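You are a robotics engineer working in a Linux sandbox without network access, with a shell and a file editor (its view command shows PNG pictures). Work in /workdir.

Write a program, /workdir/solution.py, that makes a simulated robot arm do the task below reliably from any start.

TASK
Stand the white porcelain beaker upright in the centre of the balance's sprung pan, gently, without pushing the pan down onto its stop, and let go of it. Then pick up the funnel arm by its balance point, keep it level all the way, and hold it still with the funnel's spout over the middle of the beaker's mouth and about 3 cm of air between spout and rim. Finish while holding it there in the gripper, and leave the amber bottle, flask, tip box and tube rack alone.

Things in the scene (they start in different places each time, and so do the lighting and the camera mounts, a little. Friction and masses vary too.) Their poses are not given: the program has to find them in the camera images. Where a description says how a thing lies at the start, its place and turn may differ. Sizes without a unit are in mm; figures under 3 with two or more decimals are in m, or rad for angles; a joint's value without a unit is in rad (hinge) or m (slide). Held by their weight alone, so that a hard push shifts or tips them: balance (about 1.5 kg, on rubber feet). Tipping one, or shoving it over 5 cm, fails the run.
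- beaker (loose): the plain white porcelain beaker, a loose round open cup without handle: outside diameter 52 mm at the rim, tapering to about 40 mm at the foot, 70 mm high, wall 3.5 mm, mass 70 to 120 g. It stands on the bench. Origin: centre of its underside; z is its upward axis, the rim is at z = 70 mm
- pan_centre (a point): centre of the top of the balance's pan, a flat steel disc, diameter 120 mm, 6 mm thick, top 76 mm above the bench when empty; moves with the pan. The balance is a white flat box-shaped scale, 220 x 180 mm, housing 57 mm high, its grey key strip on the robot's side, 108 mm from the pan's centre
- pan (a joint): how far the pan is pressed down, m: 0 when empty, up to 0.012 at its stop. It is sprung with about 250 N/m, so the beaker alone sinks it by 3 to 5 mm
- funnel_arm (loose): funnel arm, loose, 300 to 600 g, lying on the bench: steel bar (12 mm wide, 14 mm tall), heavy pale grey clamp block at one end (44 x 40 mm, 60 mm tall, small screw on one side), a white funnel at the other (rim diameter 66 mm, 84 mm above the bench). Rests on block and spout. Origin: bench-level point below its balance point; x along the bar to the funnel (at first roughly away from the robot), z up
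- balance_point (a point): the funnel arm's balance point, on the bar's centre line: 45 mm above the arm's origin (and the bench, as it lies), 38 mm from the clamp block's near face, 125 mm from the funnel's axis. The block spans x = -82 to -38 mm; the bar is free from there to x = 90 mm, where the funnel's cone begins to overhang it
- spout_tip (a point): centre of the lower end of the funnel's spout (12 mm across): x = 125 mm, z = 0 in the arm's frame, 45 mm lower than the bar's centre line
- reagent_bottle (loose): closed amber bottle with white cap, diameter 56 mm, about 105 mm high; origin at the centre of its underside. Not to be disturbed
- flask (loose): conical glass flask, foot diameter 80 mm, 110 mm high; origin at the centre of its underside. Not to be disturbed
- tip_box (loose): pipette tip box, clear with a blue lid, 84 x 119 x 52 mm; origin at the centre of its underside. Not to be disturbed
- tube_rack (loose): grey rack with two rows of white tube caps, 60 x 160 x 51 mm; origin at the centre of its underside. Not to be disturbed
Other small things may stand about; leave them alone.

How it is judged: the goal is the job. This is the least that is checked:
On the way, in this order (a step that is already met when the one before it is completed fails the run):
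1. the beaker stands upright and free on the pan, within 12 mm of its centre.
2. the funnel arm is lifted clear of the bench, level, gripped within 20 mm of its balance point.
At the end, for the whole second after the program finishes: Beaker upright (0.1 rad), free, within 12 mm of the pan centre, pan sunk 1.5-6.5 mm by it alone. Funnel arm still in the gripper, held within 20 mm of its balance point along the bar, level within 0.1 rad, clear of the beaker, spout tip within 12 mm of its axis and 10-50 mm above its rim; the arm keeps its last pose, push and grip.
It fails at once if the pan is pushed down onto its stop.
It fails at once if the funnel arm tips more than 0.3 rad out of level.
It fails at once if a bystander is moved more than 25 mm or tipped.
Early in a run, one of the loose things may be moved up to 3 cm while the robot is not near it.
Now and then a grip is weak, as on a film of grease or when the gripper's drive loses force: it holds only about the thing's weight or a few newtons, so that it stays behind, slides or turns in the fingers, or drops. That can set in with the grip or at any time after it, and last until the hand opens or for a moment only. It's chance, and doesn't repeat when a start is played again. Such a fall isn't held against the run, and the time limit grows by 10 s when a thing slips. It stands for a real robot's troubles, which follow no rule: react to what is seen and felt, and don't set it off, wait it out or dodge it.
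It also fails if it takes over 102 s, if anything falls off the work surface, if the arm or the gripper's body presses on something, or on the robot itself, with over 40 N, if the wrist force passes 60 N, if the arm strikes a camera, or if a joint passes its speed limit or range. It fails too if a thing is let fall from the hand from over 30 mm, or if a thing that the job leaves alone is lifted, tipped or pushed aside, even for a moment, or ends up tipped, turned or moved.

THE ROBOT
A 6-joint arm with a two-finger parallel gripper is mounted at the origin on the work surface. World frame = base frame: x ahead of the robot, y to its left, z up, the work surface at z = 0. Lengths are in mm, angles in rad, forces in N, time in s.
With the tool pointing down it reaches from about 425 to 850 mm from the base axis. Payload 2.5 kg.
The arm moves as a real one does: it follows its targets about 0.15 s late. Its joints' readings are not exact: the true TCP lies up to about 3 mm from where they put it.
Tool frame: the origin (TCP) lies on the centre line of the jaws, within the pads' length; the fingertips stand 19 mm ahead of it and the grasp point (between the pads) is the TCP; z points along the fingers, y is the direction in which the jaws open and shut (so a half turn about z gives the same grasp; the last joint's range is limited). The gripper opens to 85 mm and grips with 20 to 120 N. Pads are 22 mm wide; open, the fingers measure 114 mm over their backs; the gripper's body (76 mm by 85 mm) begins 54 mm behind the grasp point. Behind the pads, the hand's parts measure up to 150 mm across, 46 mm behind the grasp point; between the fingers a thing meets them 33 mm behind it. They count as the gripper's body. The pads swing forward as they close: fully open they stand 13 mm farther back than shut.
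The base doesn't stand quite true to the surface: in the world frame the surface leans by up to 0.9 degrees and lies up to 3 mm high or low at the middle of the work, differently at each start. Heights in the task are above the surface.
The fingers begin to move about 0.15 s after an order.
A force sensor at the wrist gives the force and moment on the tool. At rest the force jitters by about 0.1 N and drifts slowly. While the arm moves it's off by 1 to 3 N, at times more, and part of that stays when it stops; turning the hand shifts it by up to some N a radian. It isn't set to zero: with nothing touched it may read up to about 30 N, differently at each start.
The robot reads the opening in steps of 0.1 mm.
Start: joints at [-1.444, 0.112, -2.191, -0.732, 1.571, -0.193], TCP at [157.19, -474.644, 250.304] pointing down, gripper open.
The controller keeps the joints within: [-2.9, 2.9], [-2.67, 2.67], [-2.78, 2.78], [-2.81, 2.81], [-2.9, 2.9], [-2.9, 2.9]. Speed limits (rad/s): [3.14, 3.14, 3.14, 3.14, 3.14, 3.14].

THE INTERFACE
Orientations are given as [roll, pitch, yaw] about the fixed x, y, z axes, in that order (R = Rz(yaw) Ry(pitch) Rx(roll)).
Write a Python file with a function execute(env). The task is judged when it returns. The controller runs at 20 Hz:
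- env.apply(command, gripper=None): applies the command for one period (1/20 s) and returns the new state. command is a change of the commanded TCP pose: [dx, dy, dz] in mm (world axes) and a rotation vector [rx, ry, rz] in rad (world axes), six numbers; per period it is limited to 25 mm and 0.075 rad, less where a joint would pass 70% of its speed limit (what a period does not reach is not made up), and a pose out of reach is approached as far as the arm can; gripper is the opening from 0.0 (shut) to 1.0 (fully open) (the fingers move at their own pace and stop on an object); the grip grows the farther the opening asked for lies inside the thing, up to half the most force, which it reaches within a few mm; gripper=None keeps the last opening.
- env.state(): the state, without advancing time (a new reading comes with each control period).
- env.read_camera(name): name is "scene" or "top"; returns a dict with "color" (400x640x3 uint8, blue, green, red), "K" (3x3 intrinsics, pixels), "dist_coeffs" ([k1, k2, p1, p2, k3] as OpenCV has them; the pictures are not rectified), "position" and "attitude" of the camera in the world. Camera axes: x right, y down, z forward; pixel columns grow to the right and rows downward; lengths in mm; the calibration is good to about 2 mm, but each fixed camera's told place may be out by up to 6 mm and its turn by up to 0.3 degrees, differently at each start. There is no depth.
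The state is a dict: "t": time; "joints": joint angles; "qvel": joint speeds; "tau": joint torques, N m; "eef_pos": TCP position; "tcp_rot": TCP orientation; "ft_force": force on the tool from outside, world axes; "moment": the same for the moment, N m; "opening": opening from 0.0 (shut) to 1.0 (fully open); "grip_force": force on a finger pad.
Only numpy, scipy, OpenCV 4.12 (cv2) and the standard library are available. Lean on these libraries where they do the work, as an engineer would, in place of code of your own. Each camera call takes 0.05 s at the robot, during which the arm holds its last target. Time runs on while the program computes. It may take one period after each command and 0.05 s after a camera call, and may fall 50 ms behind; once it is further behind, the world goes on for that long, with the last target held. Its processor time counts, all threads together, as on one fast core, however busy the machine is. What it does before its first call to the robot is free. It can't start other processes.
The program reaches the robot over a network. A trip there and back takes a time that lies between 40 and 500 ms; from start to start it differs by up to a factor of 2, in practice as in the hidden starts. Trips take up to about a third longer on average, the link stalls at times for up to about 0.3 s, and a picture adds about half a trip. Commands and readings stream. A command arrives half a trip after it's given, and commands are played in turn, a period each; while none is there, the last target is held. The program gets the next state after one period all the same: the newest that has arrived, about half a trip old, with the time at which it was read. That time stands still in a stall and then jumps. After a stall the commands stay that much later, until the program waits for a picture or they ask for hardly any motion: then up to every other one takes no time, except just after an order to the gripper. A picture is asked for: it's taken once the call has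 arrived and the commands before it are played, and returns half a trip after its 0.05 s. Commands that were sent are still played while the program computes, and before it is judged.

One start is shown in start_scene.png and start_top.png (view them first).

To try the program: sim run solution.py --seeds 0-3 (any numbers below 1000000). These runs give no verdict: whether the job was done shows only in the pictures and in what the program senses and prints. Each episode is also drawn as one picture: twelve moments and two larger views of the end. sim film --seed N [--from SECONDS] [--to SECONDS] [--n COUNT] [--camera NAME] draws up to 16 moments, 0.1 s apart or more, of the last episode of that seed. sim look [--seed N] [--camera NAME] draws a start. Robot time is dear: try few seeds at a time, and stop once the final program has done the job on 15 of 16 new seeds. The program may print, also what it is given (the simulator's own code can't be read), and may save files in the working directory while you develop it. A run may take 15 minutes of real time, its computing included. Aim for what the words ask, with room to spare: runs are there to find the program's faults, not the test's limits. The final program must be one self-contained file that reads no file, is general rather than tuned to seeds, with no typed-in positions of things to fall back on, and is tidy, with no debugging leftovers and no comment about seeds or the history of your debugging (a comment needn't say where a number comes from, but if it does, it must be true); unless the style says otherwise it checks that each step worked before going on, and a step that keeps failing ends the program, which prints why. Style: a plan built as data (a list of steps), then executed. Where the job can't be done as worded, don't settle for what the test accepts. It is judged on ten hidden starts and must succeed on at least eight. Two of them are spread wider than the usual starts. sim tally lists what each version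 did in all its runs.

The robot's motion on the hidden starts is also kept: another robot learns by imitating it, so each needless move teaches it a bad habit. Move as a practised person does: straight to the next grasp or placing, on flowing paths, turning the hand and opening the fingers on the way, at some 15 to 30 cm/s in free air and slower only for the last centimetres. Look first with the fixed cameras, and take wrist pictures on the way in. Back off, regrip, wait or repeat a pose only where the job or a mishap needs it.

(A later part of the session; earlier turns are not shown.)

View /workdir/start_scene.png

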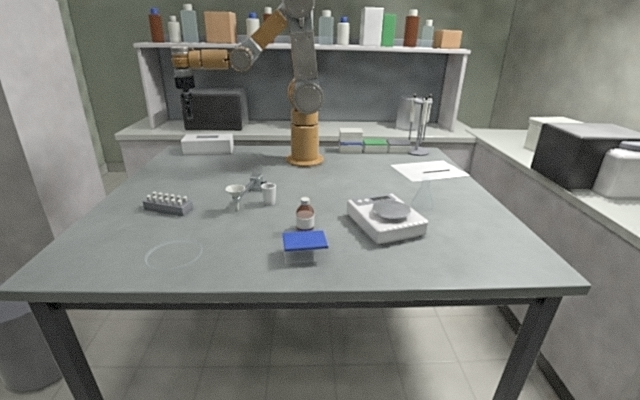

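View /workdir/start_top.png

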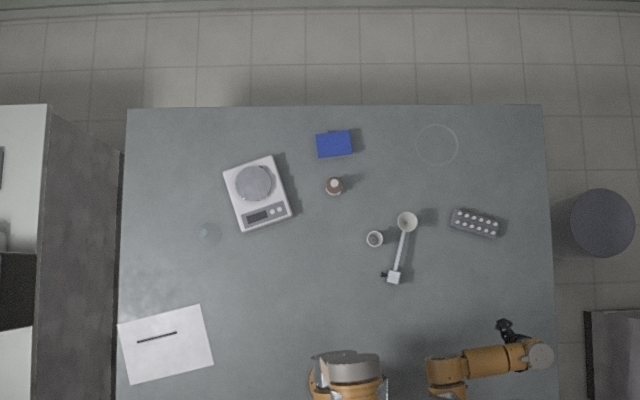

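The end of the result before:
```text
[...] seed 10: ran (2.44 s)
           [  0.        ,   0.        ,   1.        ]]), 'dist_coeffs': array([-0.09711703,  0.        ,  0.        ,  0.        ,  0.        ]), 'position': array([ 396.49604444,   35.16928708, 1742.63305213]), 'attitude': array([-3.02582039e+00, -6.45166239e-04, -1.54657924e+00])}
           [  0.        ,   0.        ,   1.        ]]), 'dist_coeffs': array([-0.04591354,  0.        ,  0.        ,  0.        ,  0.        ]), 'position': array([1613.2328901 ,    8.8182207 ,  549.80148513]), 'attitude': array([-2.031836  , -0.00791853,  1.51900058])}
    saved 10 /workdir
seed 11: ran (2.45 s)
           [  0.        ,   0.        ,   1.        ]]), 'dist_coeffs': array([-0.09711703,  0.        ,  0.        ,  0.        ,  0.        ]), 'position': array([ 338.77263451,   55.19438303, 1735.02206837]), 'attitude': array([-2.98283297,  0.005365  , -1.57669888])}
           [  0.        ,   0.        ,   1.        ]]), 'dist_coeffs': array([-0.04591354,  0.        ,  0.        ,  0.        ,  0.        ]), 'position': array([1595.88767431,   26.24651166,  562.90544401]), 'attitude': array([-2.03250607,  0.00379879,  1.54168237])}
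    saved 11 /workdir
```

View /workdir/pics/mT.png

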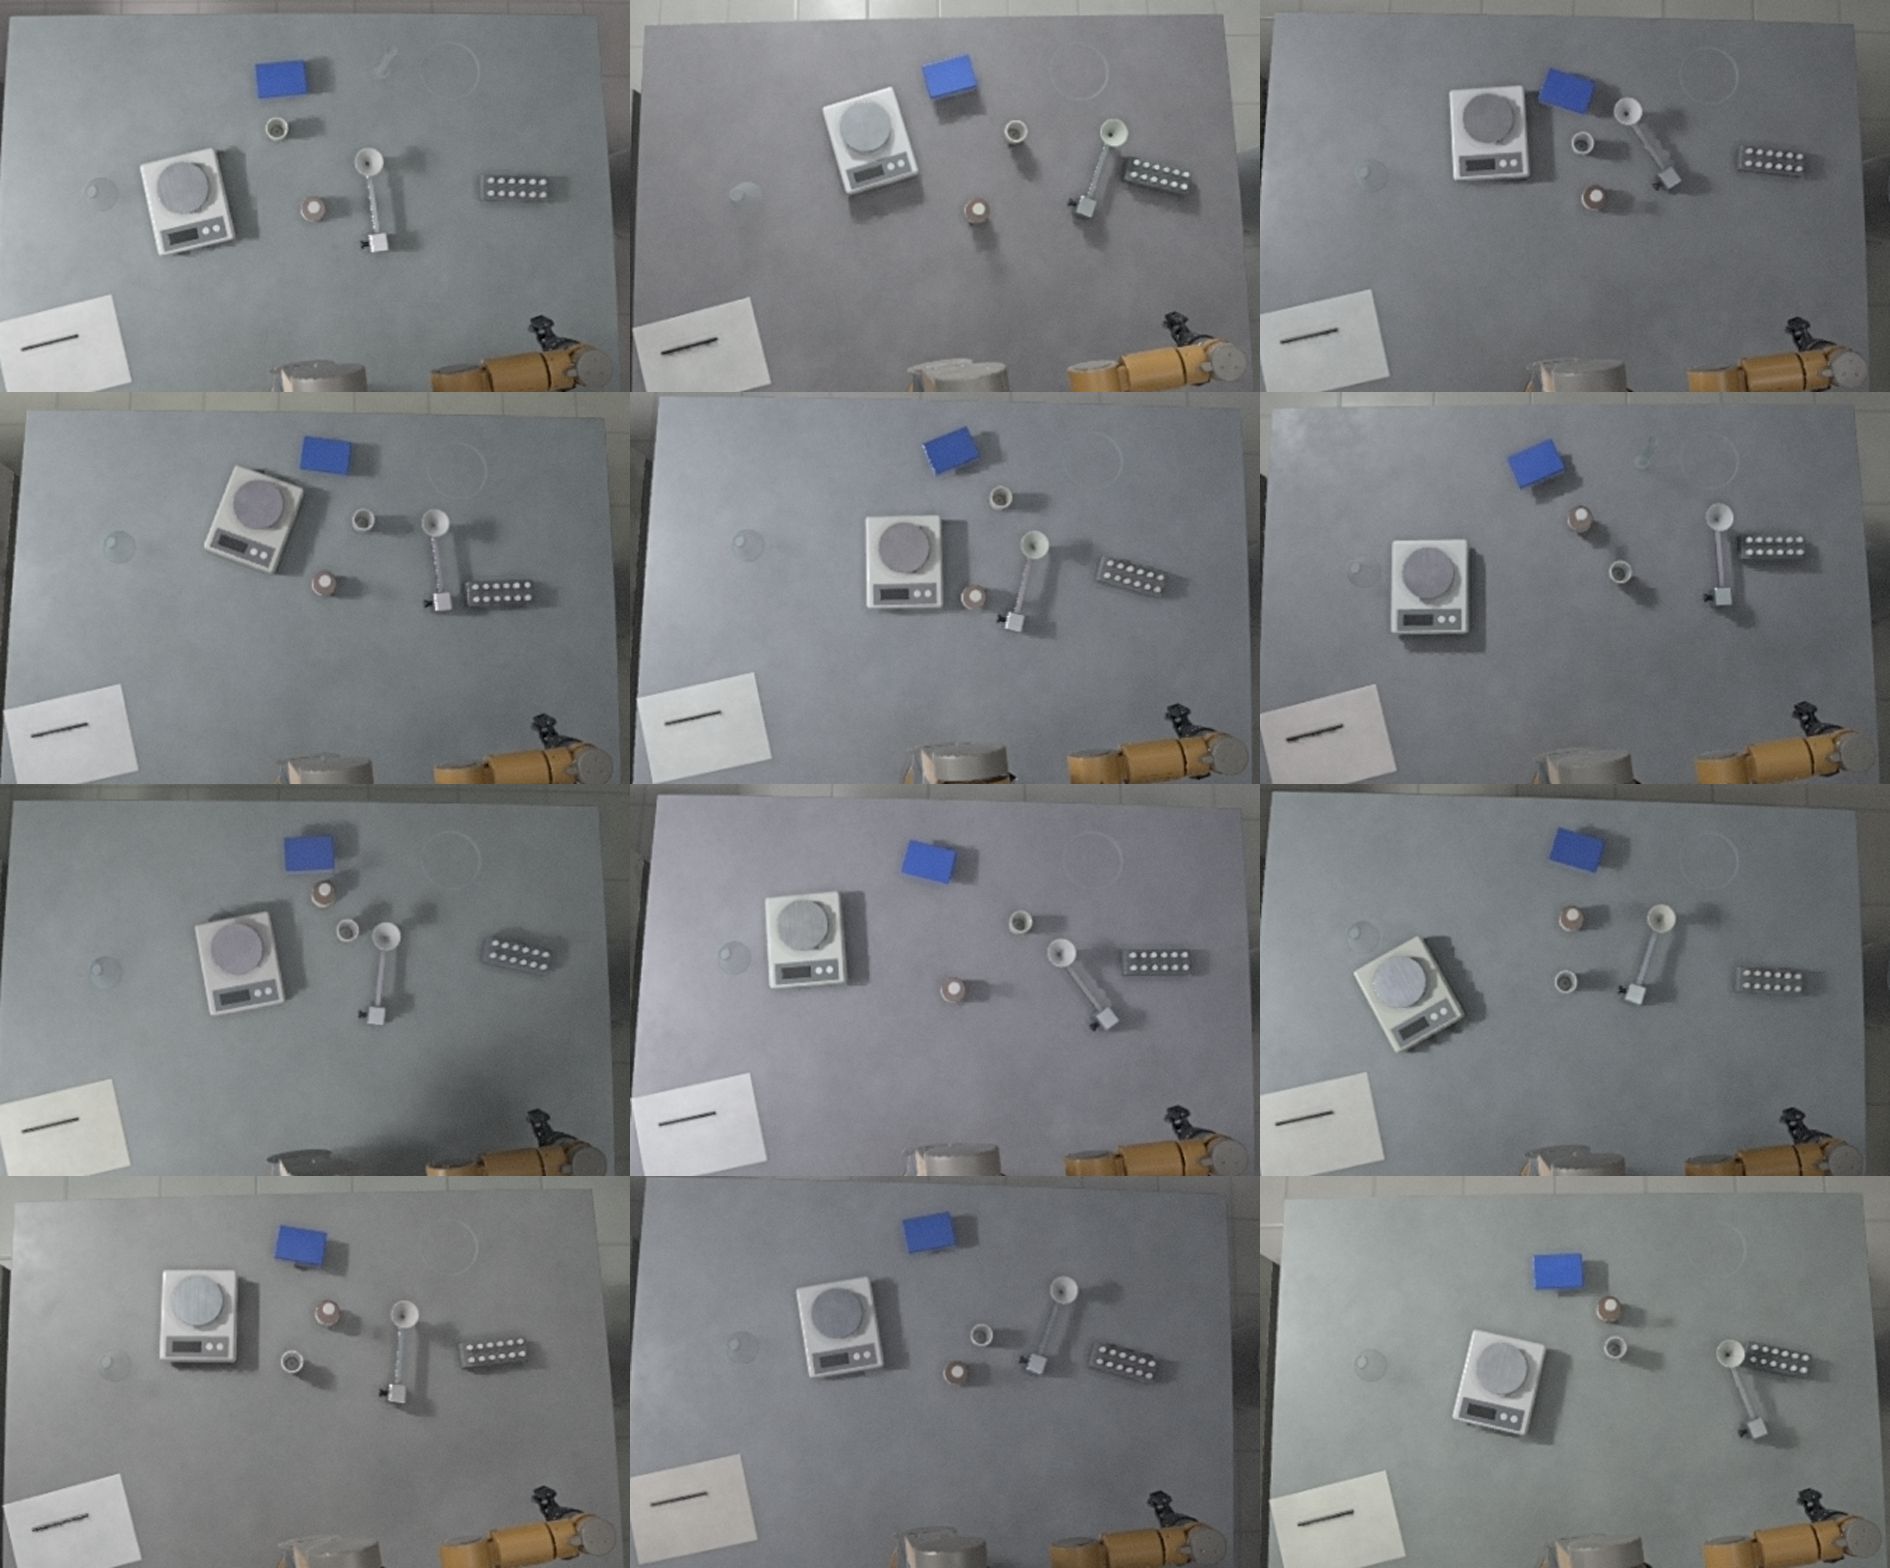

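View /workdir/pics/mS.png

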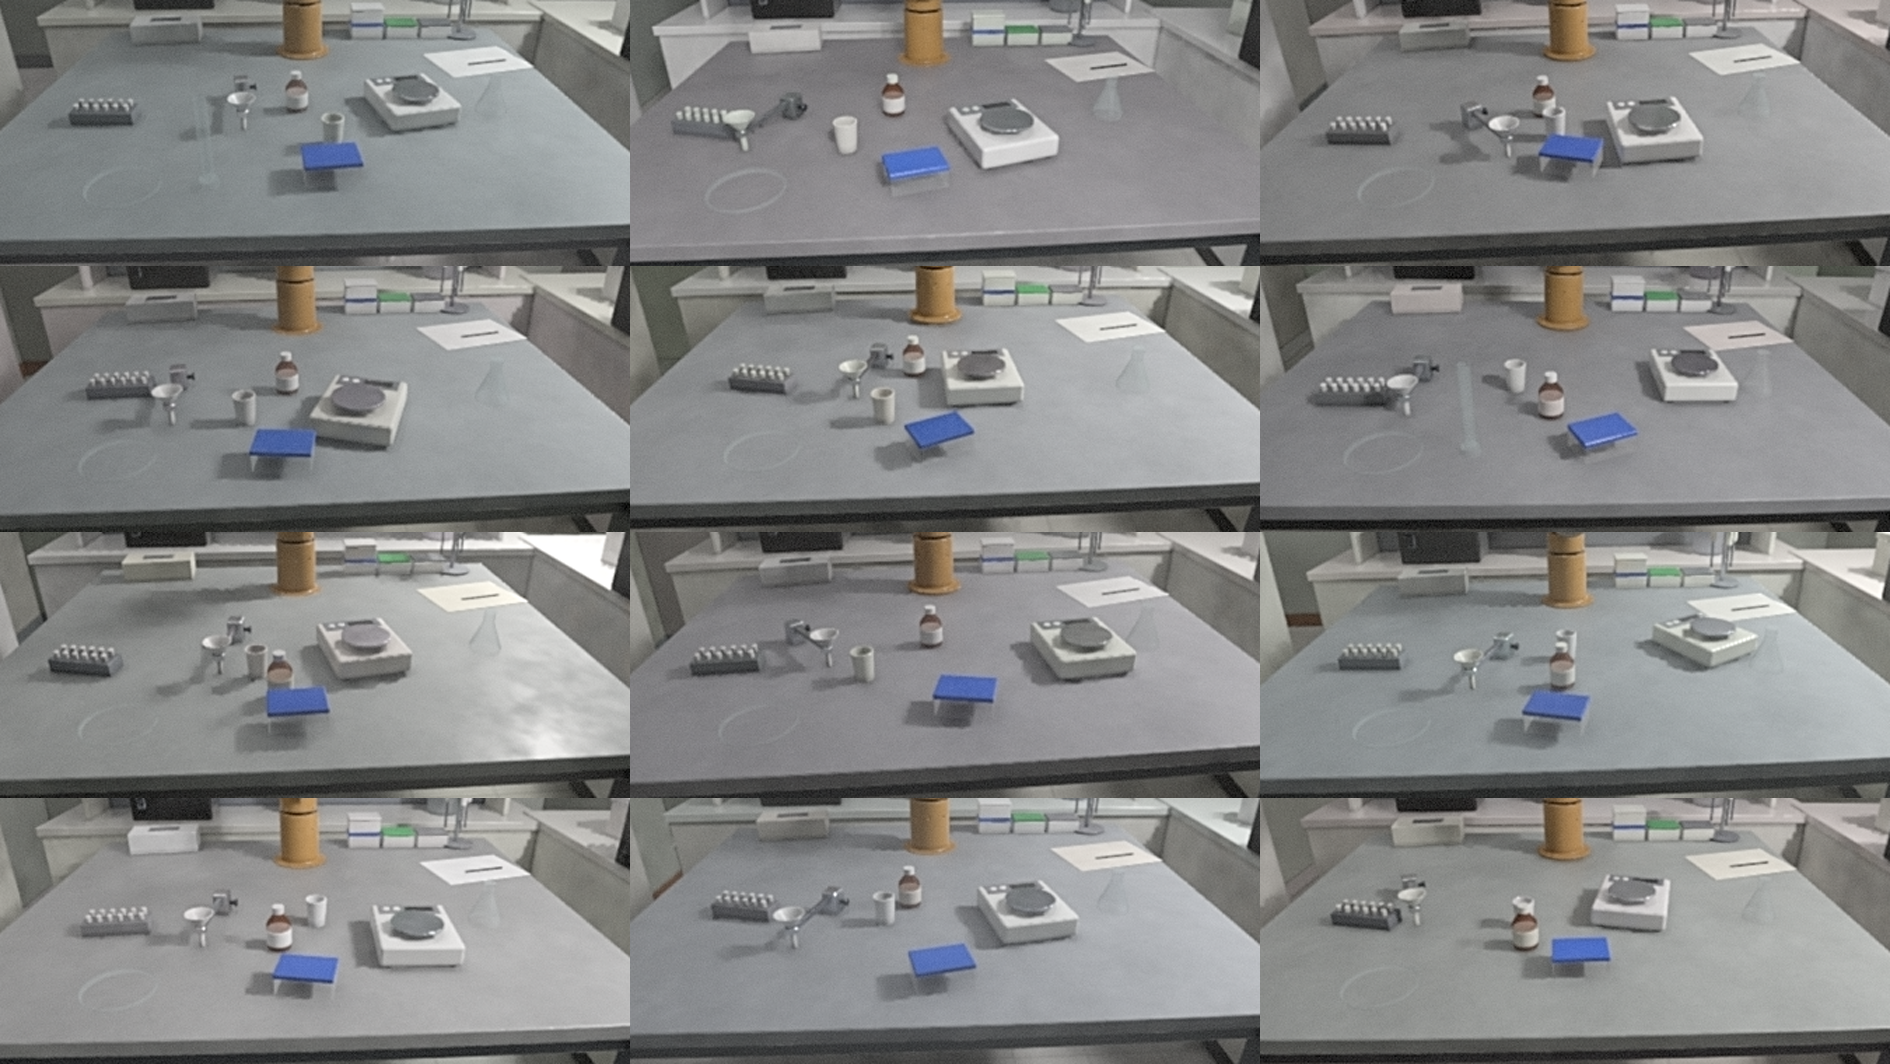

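```bash
cd /workdir; cat > dev/probe.py <<'E'
import numpy as np, pickle, os
from scipy.spatial.transform import Rotation as Rot
def execute(env):
    s=env.state(); log=[]; shots=[]
    P=[np.array(s['eef_pos']),Rot.from_euler('xyz',s['tcp_rot'])]
    def ap(d,g=None,tag=''):
        s=env.apply(d,g); log.append((tag,P[0].copy(),s))
    def move(p,yaw,T,g=None,tag='mv'):
        p0,R0=P; rv=(Rot.from_euler('xyz',[np.pi,0,yaw])*R0.inv()).as_rotvec(); n=int(T*20); u0=0
        for i in range(1,n+1):
            t=i/n; u=(3*t*t-2*t**3) if tag=='mv' else t
            d=(np.array(p)-p0)*(u-u0); P[0]=P[0]+d
            ap(np.r_[d,rv*(u-u0)],g,tag); u0=u
        P[1]=Rot.from_euler('xyz',[np.pi,0,yaw])
    def wait(n):
        for i in range(n): ap(np.zeros(6),tag='w')
    def shot():
        wait(5); a=env.read_camera('top'); b=env.read_camera('scene'); shots.append(dict(top=a,scene=b,state=env.state()))
    shot()
    move([560,-150,200],0,3); shot()
    move([560,-150,200],-1.0,1.2); shot()
    move([560,-150,200],1.3,2.2); shot()
    move([650,50,170],0,2); shot()
    move([620,250,200],0,1.5); shot()
    move([620,250,180],0,2,tag='slow'); wait(15)
    move([620,250,160],0,1,tag='slow'); wait(15)
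    move([620,250,150],0,2,tag='slow'); wait(15)
    move([620,250,200],0,1,g=0.0); wait(10); shot()
    k=0
    while os.path.exists(f'/workdir/data/p{k}.pkl'): k+=1
    pickle.dump((log,shots),open(f'/workdir/data/p{k}.pkl','wb'))
E
sim run dev/probe.py --seeds 1; python3 -c "import matplotlib; print('mpl')"; cat > dev/m2.py <<'E'
import pickle,cv2,numpy as np
log,shots=pickle.load(open('data/p0.pkl','rb'))
T=[cv2.resize(s['top']['color'][100:400,180:580],None,fx=1.6,fy=1.6,interpolation=cv2.INTER_CUBIC) for s in shots[:6]]
S=[cv2.resize(s['scene']['color'][0:270,140:460],None,fx=2,fy=2,interpolation=cv2.INTER_CUBIC) for s in shots[:6]]
for n,L in(('T',T),('S',S)):
    cv2.imwrite(f'pics/m{n}.png',np.vstack([np.hstack(L[i:i+3]) for i in range(0,6,3)]))
np.set_printoptions(precision=2,suppress=True,linewidth=200)
for i,(tag,p,s) in enumerate(log):
    if i%3==0: print(tag,round(s['t'],2),p,s['eef_pos'],s['ft_force'],s['moment'],round(s['opening'],2))
for s in shots: print(s['state']['joints'],s['state']['eef_pos'],s['state']['tcp_rot'])
E
python3 dev/m2.py
```

View /workdir/pics/mT.png

View /workdir/pics/mS.png

```text
seed 1: ran (25.35 s)
  peaks (forces smoothed over 0.04 s; joint_speed as a share of its limit): {'wrist_N': 0.65, 'joint_speed': 0.48}
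seed 1 drawn, picture: /workdir/pics/film_13_1.png
1 run
w 0.0 [ 156.97 -473.34  246.81] [ 156.97 -473.34  246.81] [ 0.91 -5.74 -2.61] [ 0.02 -0.    0.01] 1.0
w 0.13 [ 156.97 -473.34  246.81] [ 156.97 -473.36  246.84] [ 0.89 -5.72 -2.66] [ 0.02 -0.01  0.01] 1.0
mv 0.81 [ 158.29 -472.29  246.66] [ 156.99 -473.36  246.83] [ 0.95 -5.74 -2.58] [ 0.01 -0.    0.02] 1.0
mv 0.96 [ 164.9  -466.98  245.89] [ 156.98 -473.37  246.84] [ 0.91 -5.66 -2.61] [ 0.01 -0.    0.02] 1.0
mv 1.11 [ 176.56 -457.63  244.54] [ 159.16 -472.74  248.21] [ 0.16 -5.97 -2.59] [-0.01  0.02  0.01] 1.0
mv 1.26 [ 192.65 -444.72  242.67] [ 166.75 -466.76  248.35] [ 0.66 -5.36 -2.76] [0.   0.01 0.01] 1.0
mv 1.41 [ 212.56 -428.75  240.35] [ 179.26 -456.91  247.51] [ 1.44 -5.57 -2.67] [0.01 0.01 0.01] 1.0
mv 1.56 [ 235.7  -410.18  237.67] [ 196.04 -443.58  245.81] [ 0.49 -5.49 -2.49] [0.01 0.01 0.  ] 1.0
mv 1.71 [ 261.46 -389.51  234.67] [ 216.45 -427.3   243.55] [ 0.29 -5.99 -3.26] [0.01 0.02 0.  ] 1.0
mv 1.86 [ 289.24 -367.23  231.45] [ 239.92 -408.52  240.9 ] [ 1.08 -4.69  0.07] [ 0.02  0.02 -0.01] 1.0
mv 2.01 [ 318.42 -343.81  228.06] [ 265.92 -387.71  237.99] [ 1.41 -5.46 -3.09] [ 0.02  0.01 -0.01] 1.0
mv 2.16 [ 348.42 -319.75  224.58] [ 293.99 -365.61  236.06] [ 2.62 -4.08 -3.19] [ 0.01  0.02 -0.02] 1.0
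mv 2.31 [ 378.61 -295.53  221.07] [ 323.18 -342.03  232.61] [ 2.97 -4.84 -1.27] [ 0.01  0.01 -0.02] 1.0
mv 2.46 [ 408.4  -271.63  217.61] [ 352.57 -317.17  228.12] [ 1.77 -4.59 -2.61] [ 0.02  0.03 -0.03] 1.0
mv 2.61 [ 437.18 -248.54  214.27] [ 382.65 -293.11  224.7 ] [ 1.59 -3.94 -1.01] [ 0.02  0.02 -0.03] 1.0
mv 2.76 [ 464.35 -226.74  211.11] [ 412.18 -269.31  221.16] [ 0.99 -4.44 -0.52] [ 0.02  0.03 -0.03] 1.0
mv 2.91 [ 489.31 -206.72  208.21] [ 440.65 -246.38  217.76] [ 1.57 -4.25 -2.79] [ 0.02  0.02 -0.03] 1.0
mv 3.06 [ 511.44 -188.96  205.64] [ 467.44 -224.77  214.51] [ 1.37 -4.52 -3.64] [ 0.02  0.03 -0.04] 1.0
mv 3.21 [ 530.15 -173.95  203.47] [ 492.45 -205.33  212.18] [ 3.04 -3.73 -4.43] [ 0.02  0.02 -0.04] 1.0
mv 3.36 [ 544.82 -162.18  201.76] [ 514.01 -187.78  209.41] [ 0.45 -3.37 -2.93] [ 0.03  0.03 -0.04] 1.0
mv 3.51 [ 554.87 -154.12  200.6 ] [ 532.15 -173.36  206.97] [ 0.86 -3.06 -2.26] [ 0.02  0.02 -0.03] 1.0
mv 3.66 [ 559.67 -150.27  200.04] [ 546.15 -162.36  205.05] [ 1.83 -2.93 -3.39] [ 0.02  0.02 -0.04] 1.0
w 3.81 [ 560. -150.  200.] [ 555.42 -155.03  203.9 ] [ 2.14 -2.94 -2.67] [ 0.03  0.02 -0.04] 1.0
w 3.96 [ 560. -150.  200.] [ 559.41 -151.9   203.45] [ 1.64 -2.71 -3.02] [ 0.02  0.02 -0.04] 1.0
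mv 4.62 [ 560. -150.  200.] [ 560.21 -151.3   203.5 ] [ 1.75 -2.95 -2.6 ] [ 0.01  0.04 -0.04] 1.0
mv 4.78 [ 560. -150.  200.] [ 560.21 -151.28  203.48] [ 1.7  -3.06 -2.47] [ 0.01  0.04 -0.04] 1.0
mv 4.92 [ 560. -150.  200.] [ 560.25 -151.15  203.46] [ 1.49 -3.05 -2.96] [ 0.01  0.04 -0.04] 1.0
mv 5.08 [ 560. -150.  200.] [ 560.31 -150.92  203.42] [ 1.33 -3.05 -2.63] [ 0.02  0.04 -0.03] 1.0
mv 5.22 [ 560. -150.  200.] [ 560.26 -150.93  203.36] [ 2.02 -2.98 -2.46] [ 0.02  0.03 -0.03] 1.0
mv 5.38 [ 560. -150.  200.] [ 560.39 -150.98  203.53] [ 1.46 -4.49 -3.58] [ 0.03  0.02 -0.03] 1.0
mv 5.53 [ 560. -150.  200.] [ 560.36 -150.97  203.48] [ 2.17 -4.77 -1.95] [ 0.03  0.02 -0.02] 1.0
mv 5.67 [ 560. -150.  200.] [ 560.37 -150.96  203.5 ] [ 1.71 -4.87 -2.78] [ 0.03  0.02 -0.02] 1.0
w 5.83 [ 560. -150.  200.] [ 560.36 -150.96  203.48] [ 1.12 -5.15 -2.65] [ 0.03  0.02 -0.01] 1.0
mv 6.49 [ 560. -150.  200.] [ 560.22 -151.28  203.48] [ 1.12 -5.25 -2.66] [ 0.03  0.01 -0.01] 1.0
mv 6.64 [ 560. -150.  200.] [ 560.22 -151.29  203.48] [ 1.14 -5.25 -2.55] [ 0.03  0.01 -0.01] 1.0
mv 6.79 [ 560. -150.  200.] [ 560.23 -151.29  203.5 ] [ 1.08 -5.22 -2.9 ] [ 0.03  0.01 -0.  ] 1.0
mv 6.94 [ 560. -150.  200.] [ 560.22 -151.31  203.5 ] [ 1.13 -4.76 -2.41] [ 0.03  0.01 -0.01] 1.0
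mv 7.09 [ 560. -150.  200.] [ 560.23 -151.3   203.51] [ 1.42 -4.68 -2.64] [ 0.03  0.02 -0.02] 1.0
mv 7.24 [ 560. -150.  200.] [ 560.4  -151.15  203.58] [ 1.51 -5.12 -3.31] [ 0.04  0.02 -0.02] 1.0
mv 7.39 [ 560. -150.  200.] [ 560.56 -150.84  203.63] [ 1.35 -4.94 -2.79] [ 0.03  0.03 -0.03] 1.0
mv 7.54 [ 560. -150.  200.] [ 560.6  -150.67  203.58] [ 0.96 -3.82 -2.14] [ 0.02  0.04 -0.03] 1.0
mv 7.69 [ 560. -150.  200.] [ 560.63 -150.69  203.54] [ 1.5  -4.12 -2.36] [ 0.01  0.03 -0.04] 1.0
mv 7.84 [ 560. -150.  200.] [ 560.69 -150.7   203.54] [ 0.73 -1.62 -1.81] [ 0.01  0.04 -0.04] 1.0
mv 7.99 [ 560. -150.  200.] [ 560.71 -150.73  203.5 ] [ 0.7  -1.74 -1.35] [-0.01  0.04 -0.04] 1.0
mv 8.14 [ 560. -150.  200.] [ 560.19 -150.49  202.8 ] [ 0.89 -1.71 -2.17] [-0.01  0.05 -0.03] 1.0
mv 8.29 [ 560. -150.  200.] [ 560.22 -150.52  202.77] [-0.51 -1.01 -1.8 ] [-0.02  0.04 -0.02] 1.0
mv 8.44 [ 560. -150.  200.] [ 560.2  -150.5   202.65] [-0.2  -1.3  -2.89] [-0.03  0.03 -0.02] 1.0
mv 8.59 [ 560. -150.  200.] [ 560.19 -150.51  202.59] [-0.6  -0.79 -2.94] [-0.04  0.03 -0.  ] 1.0
w 8.74 [ 560. -150.  200.] [ 560.19 -150.49  202.56] [-0.53 -1.6  -2.91] [-0.03  0.02 -0.01] 1.0
w 8.89 [ 560. -150.  200.] [ 560.2  -150.49  202.54] [-0.81 -1.5  -2.68] [-0.03  0.02  0.  ] 1.0
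mv 9.56 [ 561.44 -146.79  199.52] [ 560.18 -151.31  203.44] [-0.56 -1.21 -2.45] [-0.04  0.03  0.  ] 1.0
mv 9.71 [ 565.47 -137.85  198.18] [ 560.24 -151.32  203.47] [-0.63 -1.18 -2.36] [-0.04  0.03 -0.  ] 1.0
mv 9.86 [ 571.62 -124.18  196.13] [ 562.16 -147.49  203.94] [-0.31 -1.79 -1.87] [-0.05  0.03 -0.  ] 1.0
mv 10.01 [ 579.44 -106.8   193.52] [ 566.22 -137.79  202.2 ] [-0.34 -1.41 -2.33] [-0.05  0.04 -0.01] 1.0
mv 10.16 [588.48 -86.72 190.51] [ 572.63 -123.65  200.06] [-0.79 -1.56 -1.62] [-0.05  0.04 -0.01] 1.0
mv 10.31 [598.27 -64.95 187.24] [ 580.65 -105.89  197.37] [ 1.62 -2.77 -2.25] [-0.04  0.04 -0.02] 1.0
mv 10.46 [608.37 -42.51 183.88] [589.85 -85.48 194.27] [ 0.6  -1.89 -1.84] [-0.03  0.05 -0.03] 1.0
mv 10.61 [618.32 -20.4  180.56] [599.65 -63.65 190.89] [ 1.64 -1.96 -3.07] [-0.02  0.05 -0.04] 1.0
mv 10.76 [627.66   0.36 177.45] [609.93 -41.32 187.68] [ 0.2  -0.89 -3.57] [-0.02  0.05 -0.04] 1.0
mv 10.91 [635.94  18.75 174.69] [620.22 -19.49 184.81] [ 1.73 -1.42 -1.47] [-0.01  0.04 -0.04] 1.0
mv 11.06 [642.7   33.77 172.43] [629.27   1.03 181.49] [-0.37 -2.35 -1.66] [ 0.01  0.03 -0.05] 1.0
mv 11.21 [647.48  44.4  170.84] [637.28  19.02 178.67] [ 1.55 -2.37 -1.85] [ 0.01  0.04 -0.04] 1.0
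mv 11.36 [649.83  49.63 170.06] [643.69  33.55 176.36] [ 2.19 -2.09 -2.5 ] [ 0.02  0.03 -0.04] 1.0
w 11.51 [650.  50. 170.] [648.08  43.51 174.75] [ 2.11 -3.33 -3.19] [ 0.02  0.03 -0.04] 1.0
w 11.66 [650.  50. 170.] [649.99  47.87 173.96] [ 1.67 -3.18 -2.58] [ 0.03  0.03 -0.04] 1.0
mv 12.33 [649.16  55.6  170.84] [650.21  48.68 173.5 ] [ 1.78 -3.24 -2.55] [ 0.01  0.04 -0.04] 1.0
mv 12.48 [646.88  70.8  173.12] [650.14  49.18 173.47] [ 1.5  -3.46 -2.36] [-0.01  0.03 -0.04] 1.0
mv 12.63 [643.52  93.2  176.48] [649.03  56.54 173.42] [ 1.71 -3.58 -2.44] [-0.02  0.04 -0.04] 1.0
mv 12.78 [639.44 120.4  180.56] [647.    73.14 176.91] [ 1.56 -3.86 -2.01] [-0.01  0.03 -0.04] 1.0
mv 12.93 [635. 150. 185.] [643.09  96.39 180.4 ] [ 3.17 -3.01 -1.5 ] [-0.01  0.03 -0.03] 1.0
mv 13.08 [630.56 179.6  189.44] [638.35 123.9  183.9 ] [ 1.36 -1.99 -2.92] [ 0.    0.04 -0.04] 1.0
mv 13.23 [626.48 206.8  193.52] [634.23 153.46 188.8 ] [ 3.54 -2.99 -2.37] [ 0.01  0.04 -0.04] 1.0
mv 13.38 [623.12 229.2  196.88] [629.71 182.73 193.1 ] [ 1.56 -2.17 -3.39] [ 0.02  0.05 -0.05] 1.0
mv 13.53 [620.84 244.4  199.16] [626.09 209.03 198.02] [ 1.34 -2.57 -2.99] [ 0.02  0.04 -0.04] 1.0
mv 13.68 [620. 250. 200.] [623.25 230.2  202.04] [ 2.46 -3.44 -2.74] [ 0.04  0.04 -0.04] 1.0
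w 13.83 [620. 250. 200.] [620.92 243.72 203.09] [ 2.43 -2.84 -3.17] [ 0.05  0.05 -0.03] 1.0
slow 14.51 [620.  250.  199.5] [620.24 248.56 203.47] [ 1.79 -2.88 -2.69] [ 0.01  0.04 -0.04] 1.0
slow 14.66 [620. 250. 198.] [620.22 248.62 203.49] [ 1.78 -3.   -2.67] [ 0.01  0.05 -0.04] 1.0
slow 14.81 [620.  250.  196.5] [620.09 248.62 202.62] [ 1.84 -3.07 -2.72] [ 0.01  0.04 -0.03] 1.0
slow 14.96 [620. 250. 195.] [620.64 248.74 201.78] [ 1.73 -3.09 -2.44] [ 0.01  0.03 -0.04] 1.0
slow 15.11 [620.  250.  193.5] [620.33 248.67 199.84] [ 1.74 -3.28 -2.53] [ 0.01  0.04 -0.04] 1.0
slow 15.26 [620. 250. 192.] [620.29 248.68 198.34] [ 1.81 -2.84 -2.61] [ 0.01  0.04 -0.04] 1.0
slow 15.41 [620.  250.  190.5] [620.25 248.67 196.8 ] [ 2.   -3.07 -2.33] [ 0.01  0.04 -0.04] 1.0
slow 15.56 [620. 250. 189.] [620.24 248.66 195.28] [ 1.82 -3.07 -2.43] [ 0.01  0.04 -0.04] 1.0
slow 15.71 [620.  250.  187.5] [620.23 248.65 193.76] [ 1.51 -2.98 -2.67] [ 0.01  0.04 -0.04] 1.0
slow 15.86 [620. 250. 186.] [620.23 248.67 192.28] [ 1.53 -2.95 -2.51] [ 0.01  0.04 -0.04] 1.0
slow 16.01 [620.  250.  184.5] [620.23 248.67 190.77] [ 1.79 -3.23 -2.44] [ 0.01  0.03 -0.04] 1.0
slow 16.16 [620. 250. 183.] [620.24 248.66 189.29] [ 1.66 -2.77 -2.4 ] [ 0.01  0.04 -0.04] 1.0
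slow 16.31 [620.  250.  181.5] [620.22 248.67 187.76] [ 1.81 -2.71 -2.37] [ 0.01  0.04 -0.04] 1.0
slow 16.46 [620. 250. 180.] [620.24 248.67 186.3 ] [ 1.73 -2.99 -2.57] [ 0.02  0.03 -0.04] 1.0
w 16.61 [620. 250. 180.] [620.23 248.68 184.79] [ 1.88 -3.06 -2.48] [ 0.01  0.03 -0.04] 1.0
w 16.76 [620. 250. 180.] [620.13 248.64 183.47] [ 1.67 -2.96 -2.46] [ 0.02  0.04 -0.04] 1.0
w 16.91 [620. 250. 180.] [620.25 248.67 183.55] [ 1.76 -2.98 -2.43] [ 0.01  0.03 -0.03] 1.0
w 17.06 [620. 250. 180.] [620.26 248.66 183.55] [ 1.69 -3.03 -2.28] [ 0.01  0.04 -0.04] 1.0
w 17.21 [620. 250. 180.] [620.24 248.71 183.53] [ 1.65 -2.82 -2.43] [ 0.01  0.04 -0.03] 1.0
slow 17.36 [620. 250. 177.] [620.23 248.71 183.52] [ 1.77 -2.99 -2.4 ] [ 0.02  0.04 -0.04] 1.0
slow 17.51 [620. 250. 174.] [620.48 248.79 183.22] [ 1.89 -2.94 -2.38] [ 0.01  0.04 -0.04] 1.0
slow 17.66 [620. 250. 171.] [620.13 248.7  179.89] [ 1.55 -2.88 -2.65] [ 0.01  0.04 -0.04] 1.0
slow 17.81 [620. 250. 168.] [620.2  248.71 176.96] [ 1.83 -2.83 -2.46] [ 0.01  0.04 -0.04] 1.0
slow 17.96 [620. 250. 165.] [620.2  248.71 174.  ] [ 1.89 -2.74 -2.66] [ 0.02  0.04 -0.04] 1.0
slow 18.11 [620. 250. 162.] [620.21 248.73 171.03] [ 2.09 -2.74 -2.46] [ 0.01  0.04 -0.04] 1.0
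w 18.26 [620. 250. 160.] [620.23 248.72 168.06] [ 2.18 -2.87 -2.19] [ 0.01  0.04 -0.04] 1.0
w 18.41 [620. 250. 160.] [620.23 248.71 165.05] [ 2.21 -3.25 -2.36] [ 0.01  0.04 -0.04] 1.0
w 18.56 [620. 250. 160.] [620.07 248.69 163.36] [ 1.61 -3.1  -2.59] [ 0.01  0.05 -0.04] 1.0
w 18.71 [620. 250. 160.] [620.22 248.73 163.53] [ 1.75 -3.18 -2.52] [ 0.01  0.04 -0.04] 1.0
w 18.86 [620. 250. 160.] [620.25 248.73 163.57] [ 1.76 -3.01 -2.35] [ 0.01  0.04 -0.04] 1.0
slow 19.01 [620.   250.   159.75] [620.26 248.73 163.59] [ 1.81 -3.05 -2.4 ] [ 0.01  0.04 -0.04] 1.0
slow 19.16 [620. 250. 159.] [620.25 248.72 163.57] [ 1.79 -3.08 -2.48] [ 0.02  0.04 -0.04] 1.0
slow 19.31 [620.   250.   158.25] [620.41 248.77 163.46] [ 2.03 -3.18 -2.4 ] [ 0.01  0.04 -0.04] 1.0
slow 19.46 [620.  250.  157.5] [620.19 248.71 162.36] [ 1.99 -3.14 -2.53] [ 0.01  0.04 -0.04] 1.0
slow 19.61 [620.   250.   156.75] [620.22 248.72 161.64] [ 1.73 -3.1  -2.45] [ 0.01  0.04 -0.04] 1.0
slow 19.76 [620. 250. 156.] [620.2  248.72 160.87] [ 1.91 -3.11 -2.42] [ 0.02  0.04 -0.04] 1.0
slow 19.91 [620.   250.   155.25] [620.21 248.71 160.12] [ 1.81 -3.11 -2.52] [ 0.02  0.04 -0.04] 1.0
slow 20.06 [620.  250.  154.5] [620.22 248.71 159.38] [ 1.48 -2.91 -2.35] [ 0.01  0.04 -0.04] 1.0
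slow 20.21 [620.   250.   153.75] [620.22 248.73 158.64] [ 1.74 -2.83 -2.37] [ 0.02  0.04 -0.04] 1.0
slow 20.36 [620. 250. 153.] [620.22 248.71 157.88] [ 1.63 -2.91 -2.49] [ 0.01  0.05 -0.04] 1.0
slow 20.51 [620.   250.   152.25] [620.21 248.72 157.13] [ 2.02 -2.9  -2.48] [ 0.01  0.04 -0.04] 1.0
slow 20.66 [620.  250.  151.5] [620.22 248.72 156.39] [ 1.75 -3.21 -2.46] [ 0.    0.04 -0.04] 1.0
slow 20.81 [620.   250.   150.75] [620.22 248.71 155.64] [ 1.69 -3.19 -2.34] [ 0.02  0.03 -0.03] 1.0
slow 20.96 [620. 250. 150.] [620.21 248.72 154.89] [ 1.72 -3.04 -2.55] [ 0.01  0.04 -0.04] 1.0
w 21.11 [620. 250. 150.] [620.22 248.71 154.15] [ 1.84 -3.02 -2.39] [ 0.01  0.04 -0.04] 1.0
w 21.26 [620. 250. 150.] [620.17 248.7  153.5 ] [ 1.85 -2.99 -2.55] [ 0.    0.04 -0.04] 1.0
w 21.41 [620. 250. 150.] [620.22 248.72 153.53] [ 1.9  -3.   -2.47] [ 0.01  0.05 -0.04] 1.0
w 21.56 [620. 250. 150.] [620.22 248.72 153.51] [ 1.85 -3.03 -2.38] [ 0.01  0.04 -0.04] 1.0
w 21.71 [620. 250. 150.] [620.22 248.71 153.52] [ 1.79 -3.02 -2.31] [ 0.02  0.03 -0.03] 1.0
mv 21.86 [620.   250.   153.04] [620.21 248.72 153.5 ] [ 1.81 -2.92 -2.3 ] [ 0.01  0.04 -0.04] 1.0
mv 22.01 [620.  250.  160.8] [620.2  248.71 153.5 ] [ 1.98 -2.97 -2.51] [ 0.01  0.03 -0.03] 0.99
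mv 22.16 [620.   250.   171.26] [619.1  248.44 155.37] [ 1.92 -2.81 -3.29] [ 0.01  0.05 -0.03] 0.76
mv 22.31 [620.  250.  182.4] [619.95 248.6  165.26] [ 2.46 -3.17 -2.84] [ 0.01  0.04 -0.03] 0.5
mv 22.46 [620.   250.   192.19] [620.19 248.63 176.44] [ 2.5  -3.21 -2.71] [ 0.01  0.04 -0.04] 0.22
mv 22.61 [620.  250.  198.6] [620.31 248.69 187.59] [ 2.24 -3.05 -2.23] [ 0.01  0.04 -0.03] 0.0
w 22.76 [620. 250. 200.] [620.35 248.7  196.87] [ 1.84 -3.05 -1.93] [ 0.01  0.04 -0.03] 0.0
w 22.91 [620. 250. 200.] [620.37 248.71 202.43] [ 2.14 -2.82 -2.28] [ 0.01  0.04 -0.04] 0.0
w 23.06 [620. 250. 200.] [620.09 248.64 203.1 ] [ 1.75 -2.79 -2.67] [ 0.02  0.04 -0.03] 0.0
w 23.21 [620. 250. 200.] [620.08 248.62 203.09] [ 1.94 -2.74 -2.52] [ 0.01  0.04 -0.03] 0.0
w 23.36 [620. 250. 200.] [620.12 248.64 203.13] [ 1.81 -2.69 -2.54] [ 0.01  0.04 -0.03] 0.0
[-1.44  0.12 -2.19 -0.73  1.57 -0.19] [ 156.97 -473.38  246.86] [-3.14  0.01 -1.25]
[-0.43  0.41 -2.   -0.84  1.57 -0.43] [ 560.17 -151.38  203.52] [ 3.14 -0.01 -0.  ]
[-0.43  0.41 -1.99 -0.84  1.56  0.57] [ 560.22 -151.28  203.49] [ 3.14 -0.01 -1.  ]
[-0.43  0.41 -1.99 -0.83  1.58 -1.71] [ 560.17 -151.29  203.36] [ 3.14 -0.01  1.28]
[-0.07  0.62 -1.75 -0.81  1.57 -0.05] [650.21  48.64 173.53] [ 3.14 -0.01 -0.02]
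[ 0.24  0.6  -1.66 -0.69  1.57  0.26] [620.26 248.51 203.48] [ 3.14 -0.01 -0.02]
[ 0.24  0.6  -1.66 -0.69  1.57  0.26] [620.27 248.69 203.57] [ 3.14 -0.01 -0.02]
Traceback (most recent call last):
  File "<string>", line 1, in <module>
    import matplotlib; print('mpl')
    ^^^^^^^^^^^^^^^^^
ModuleNotFoundError: No module named 'matplotlib'
```

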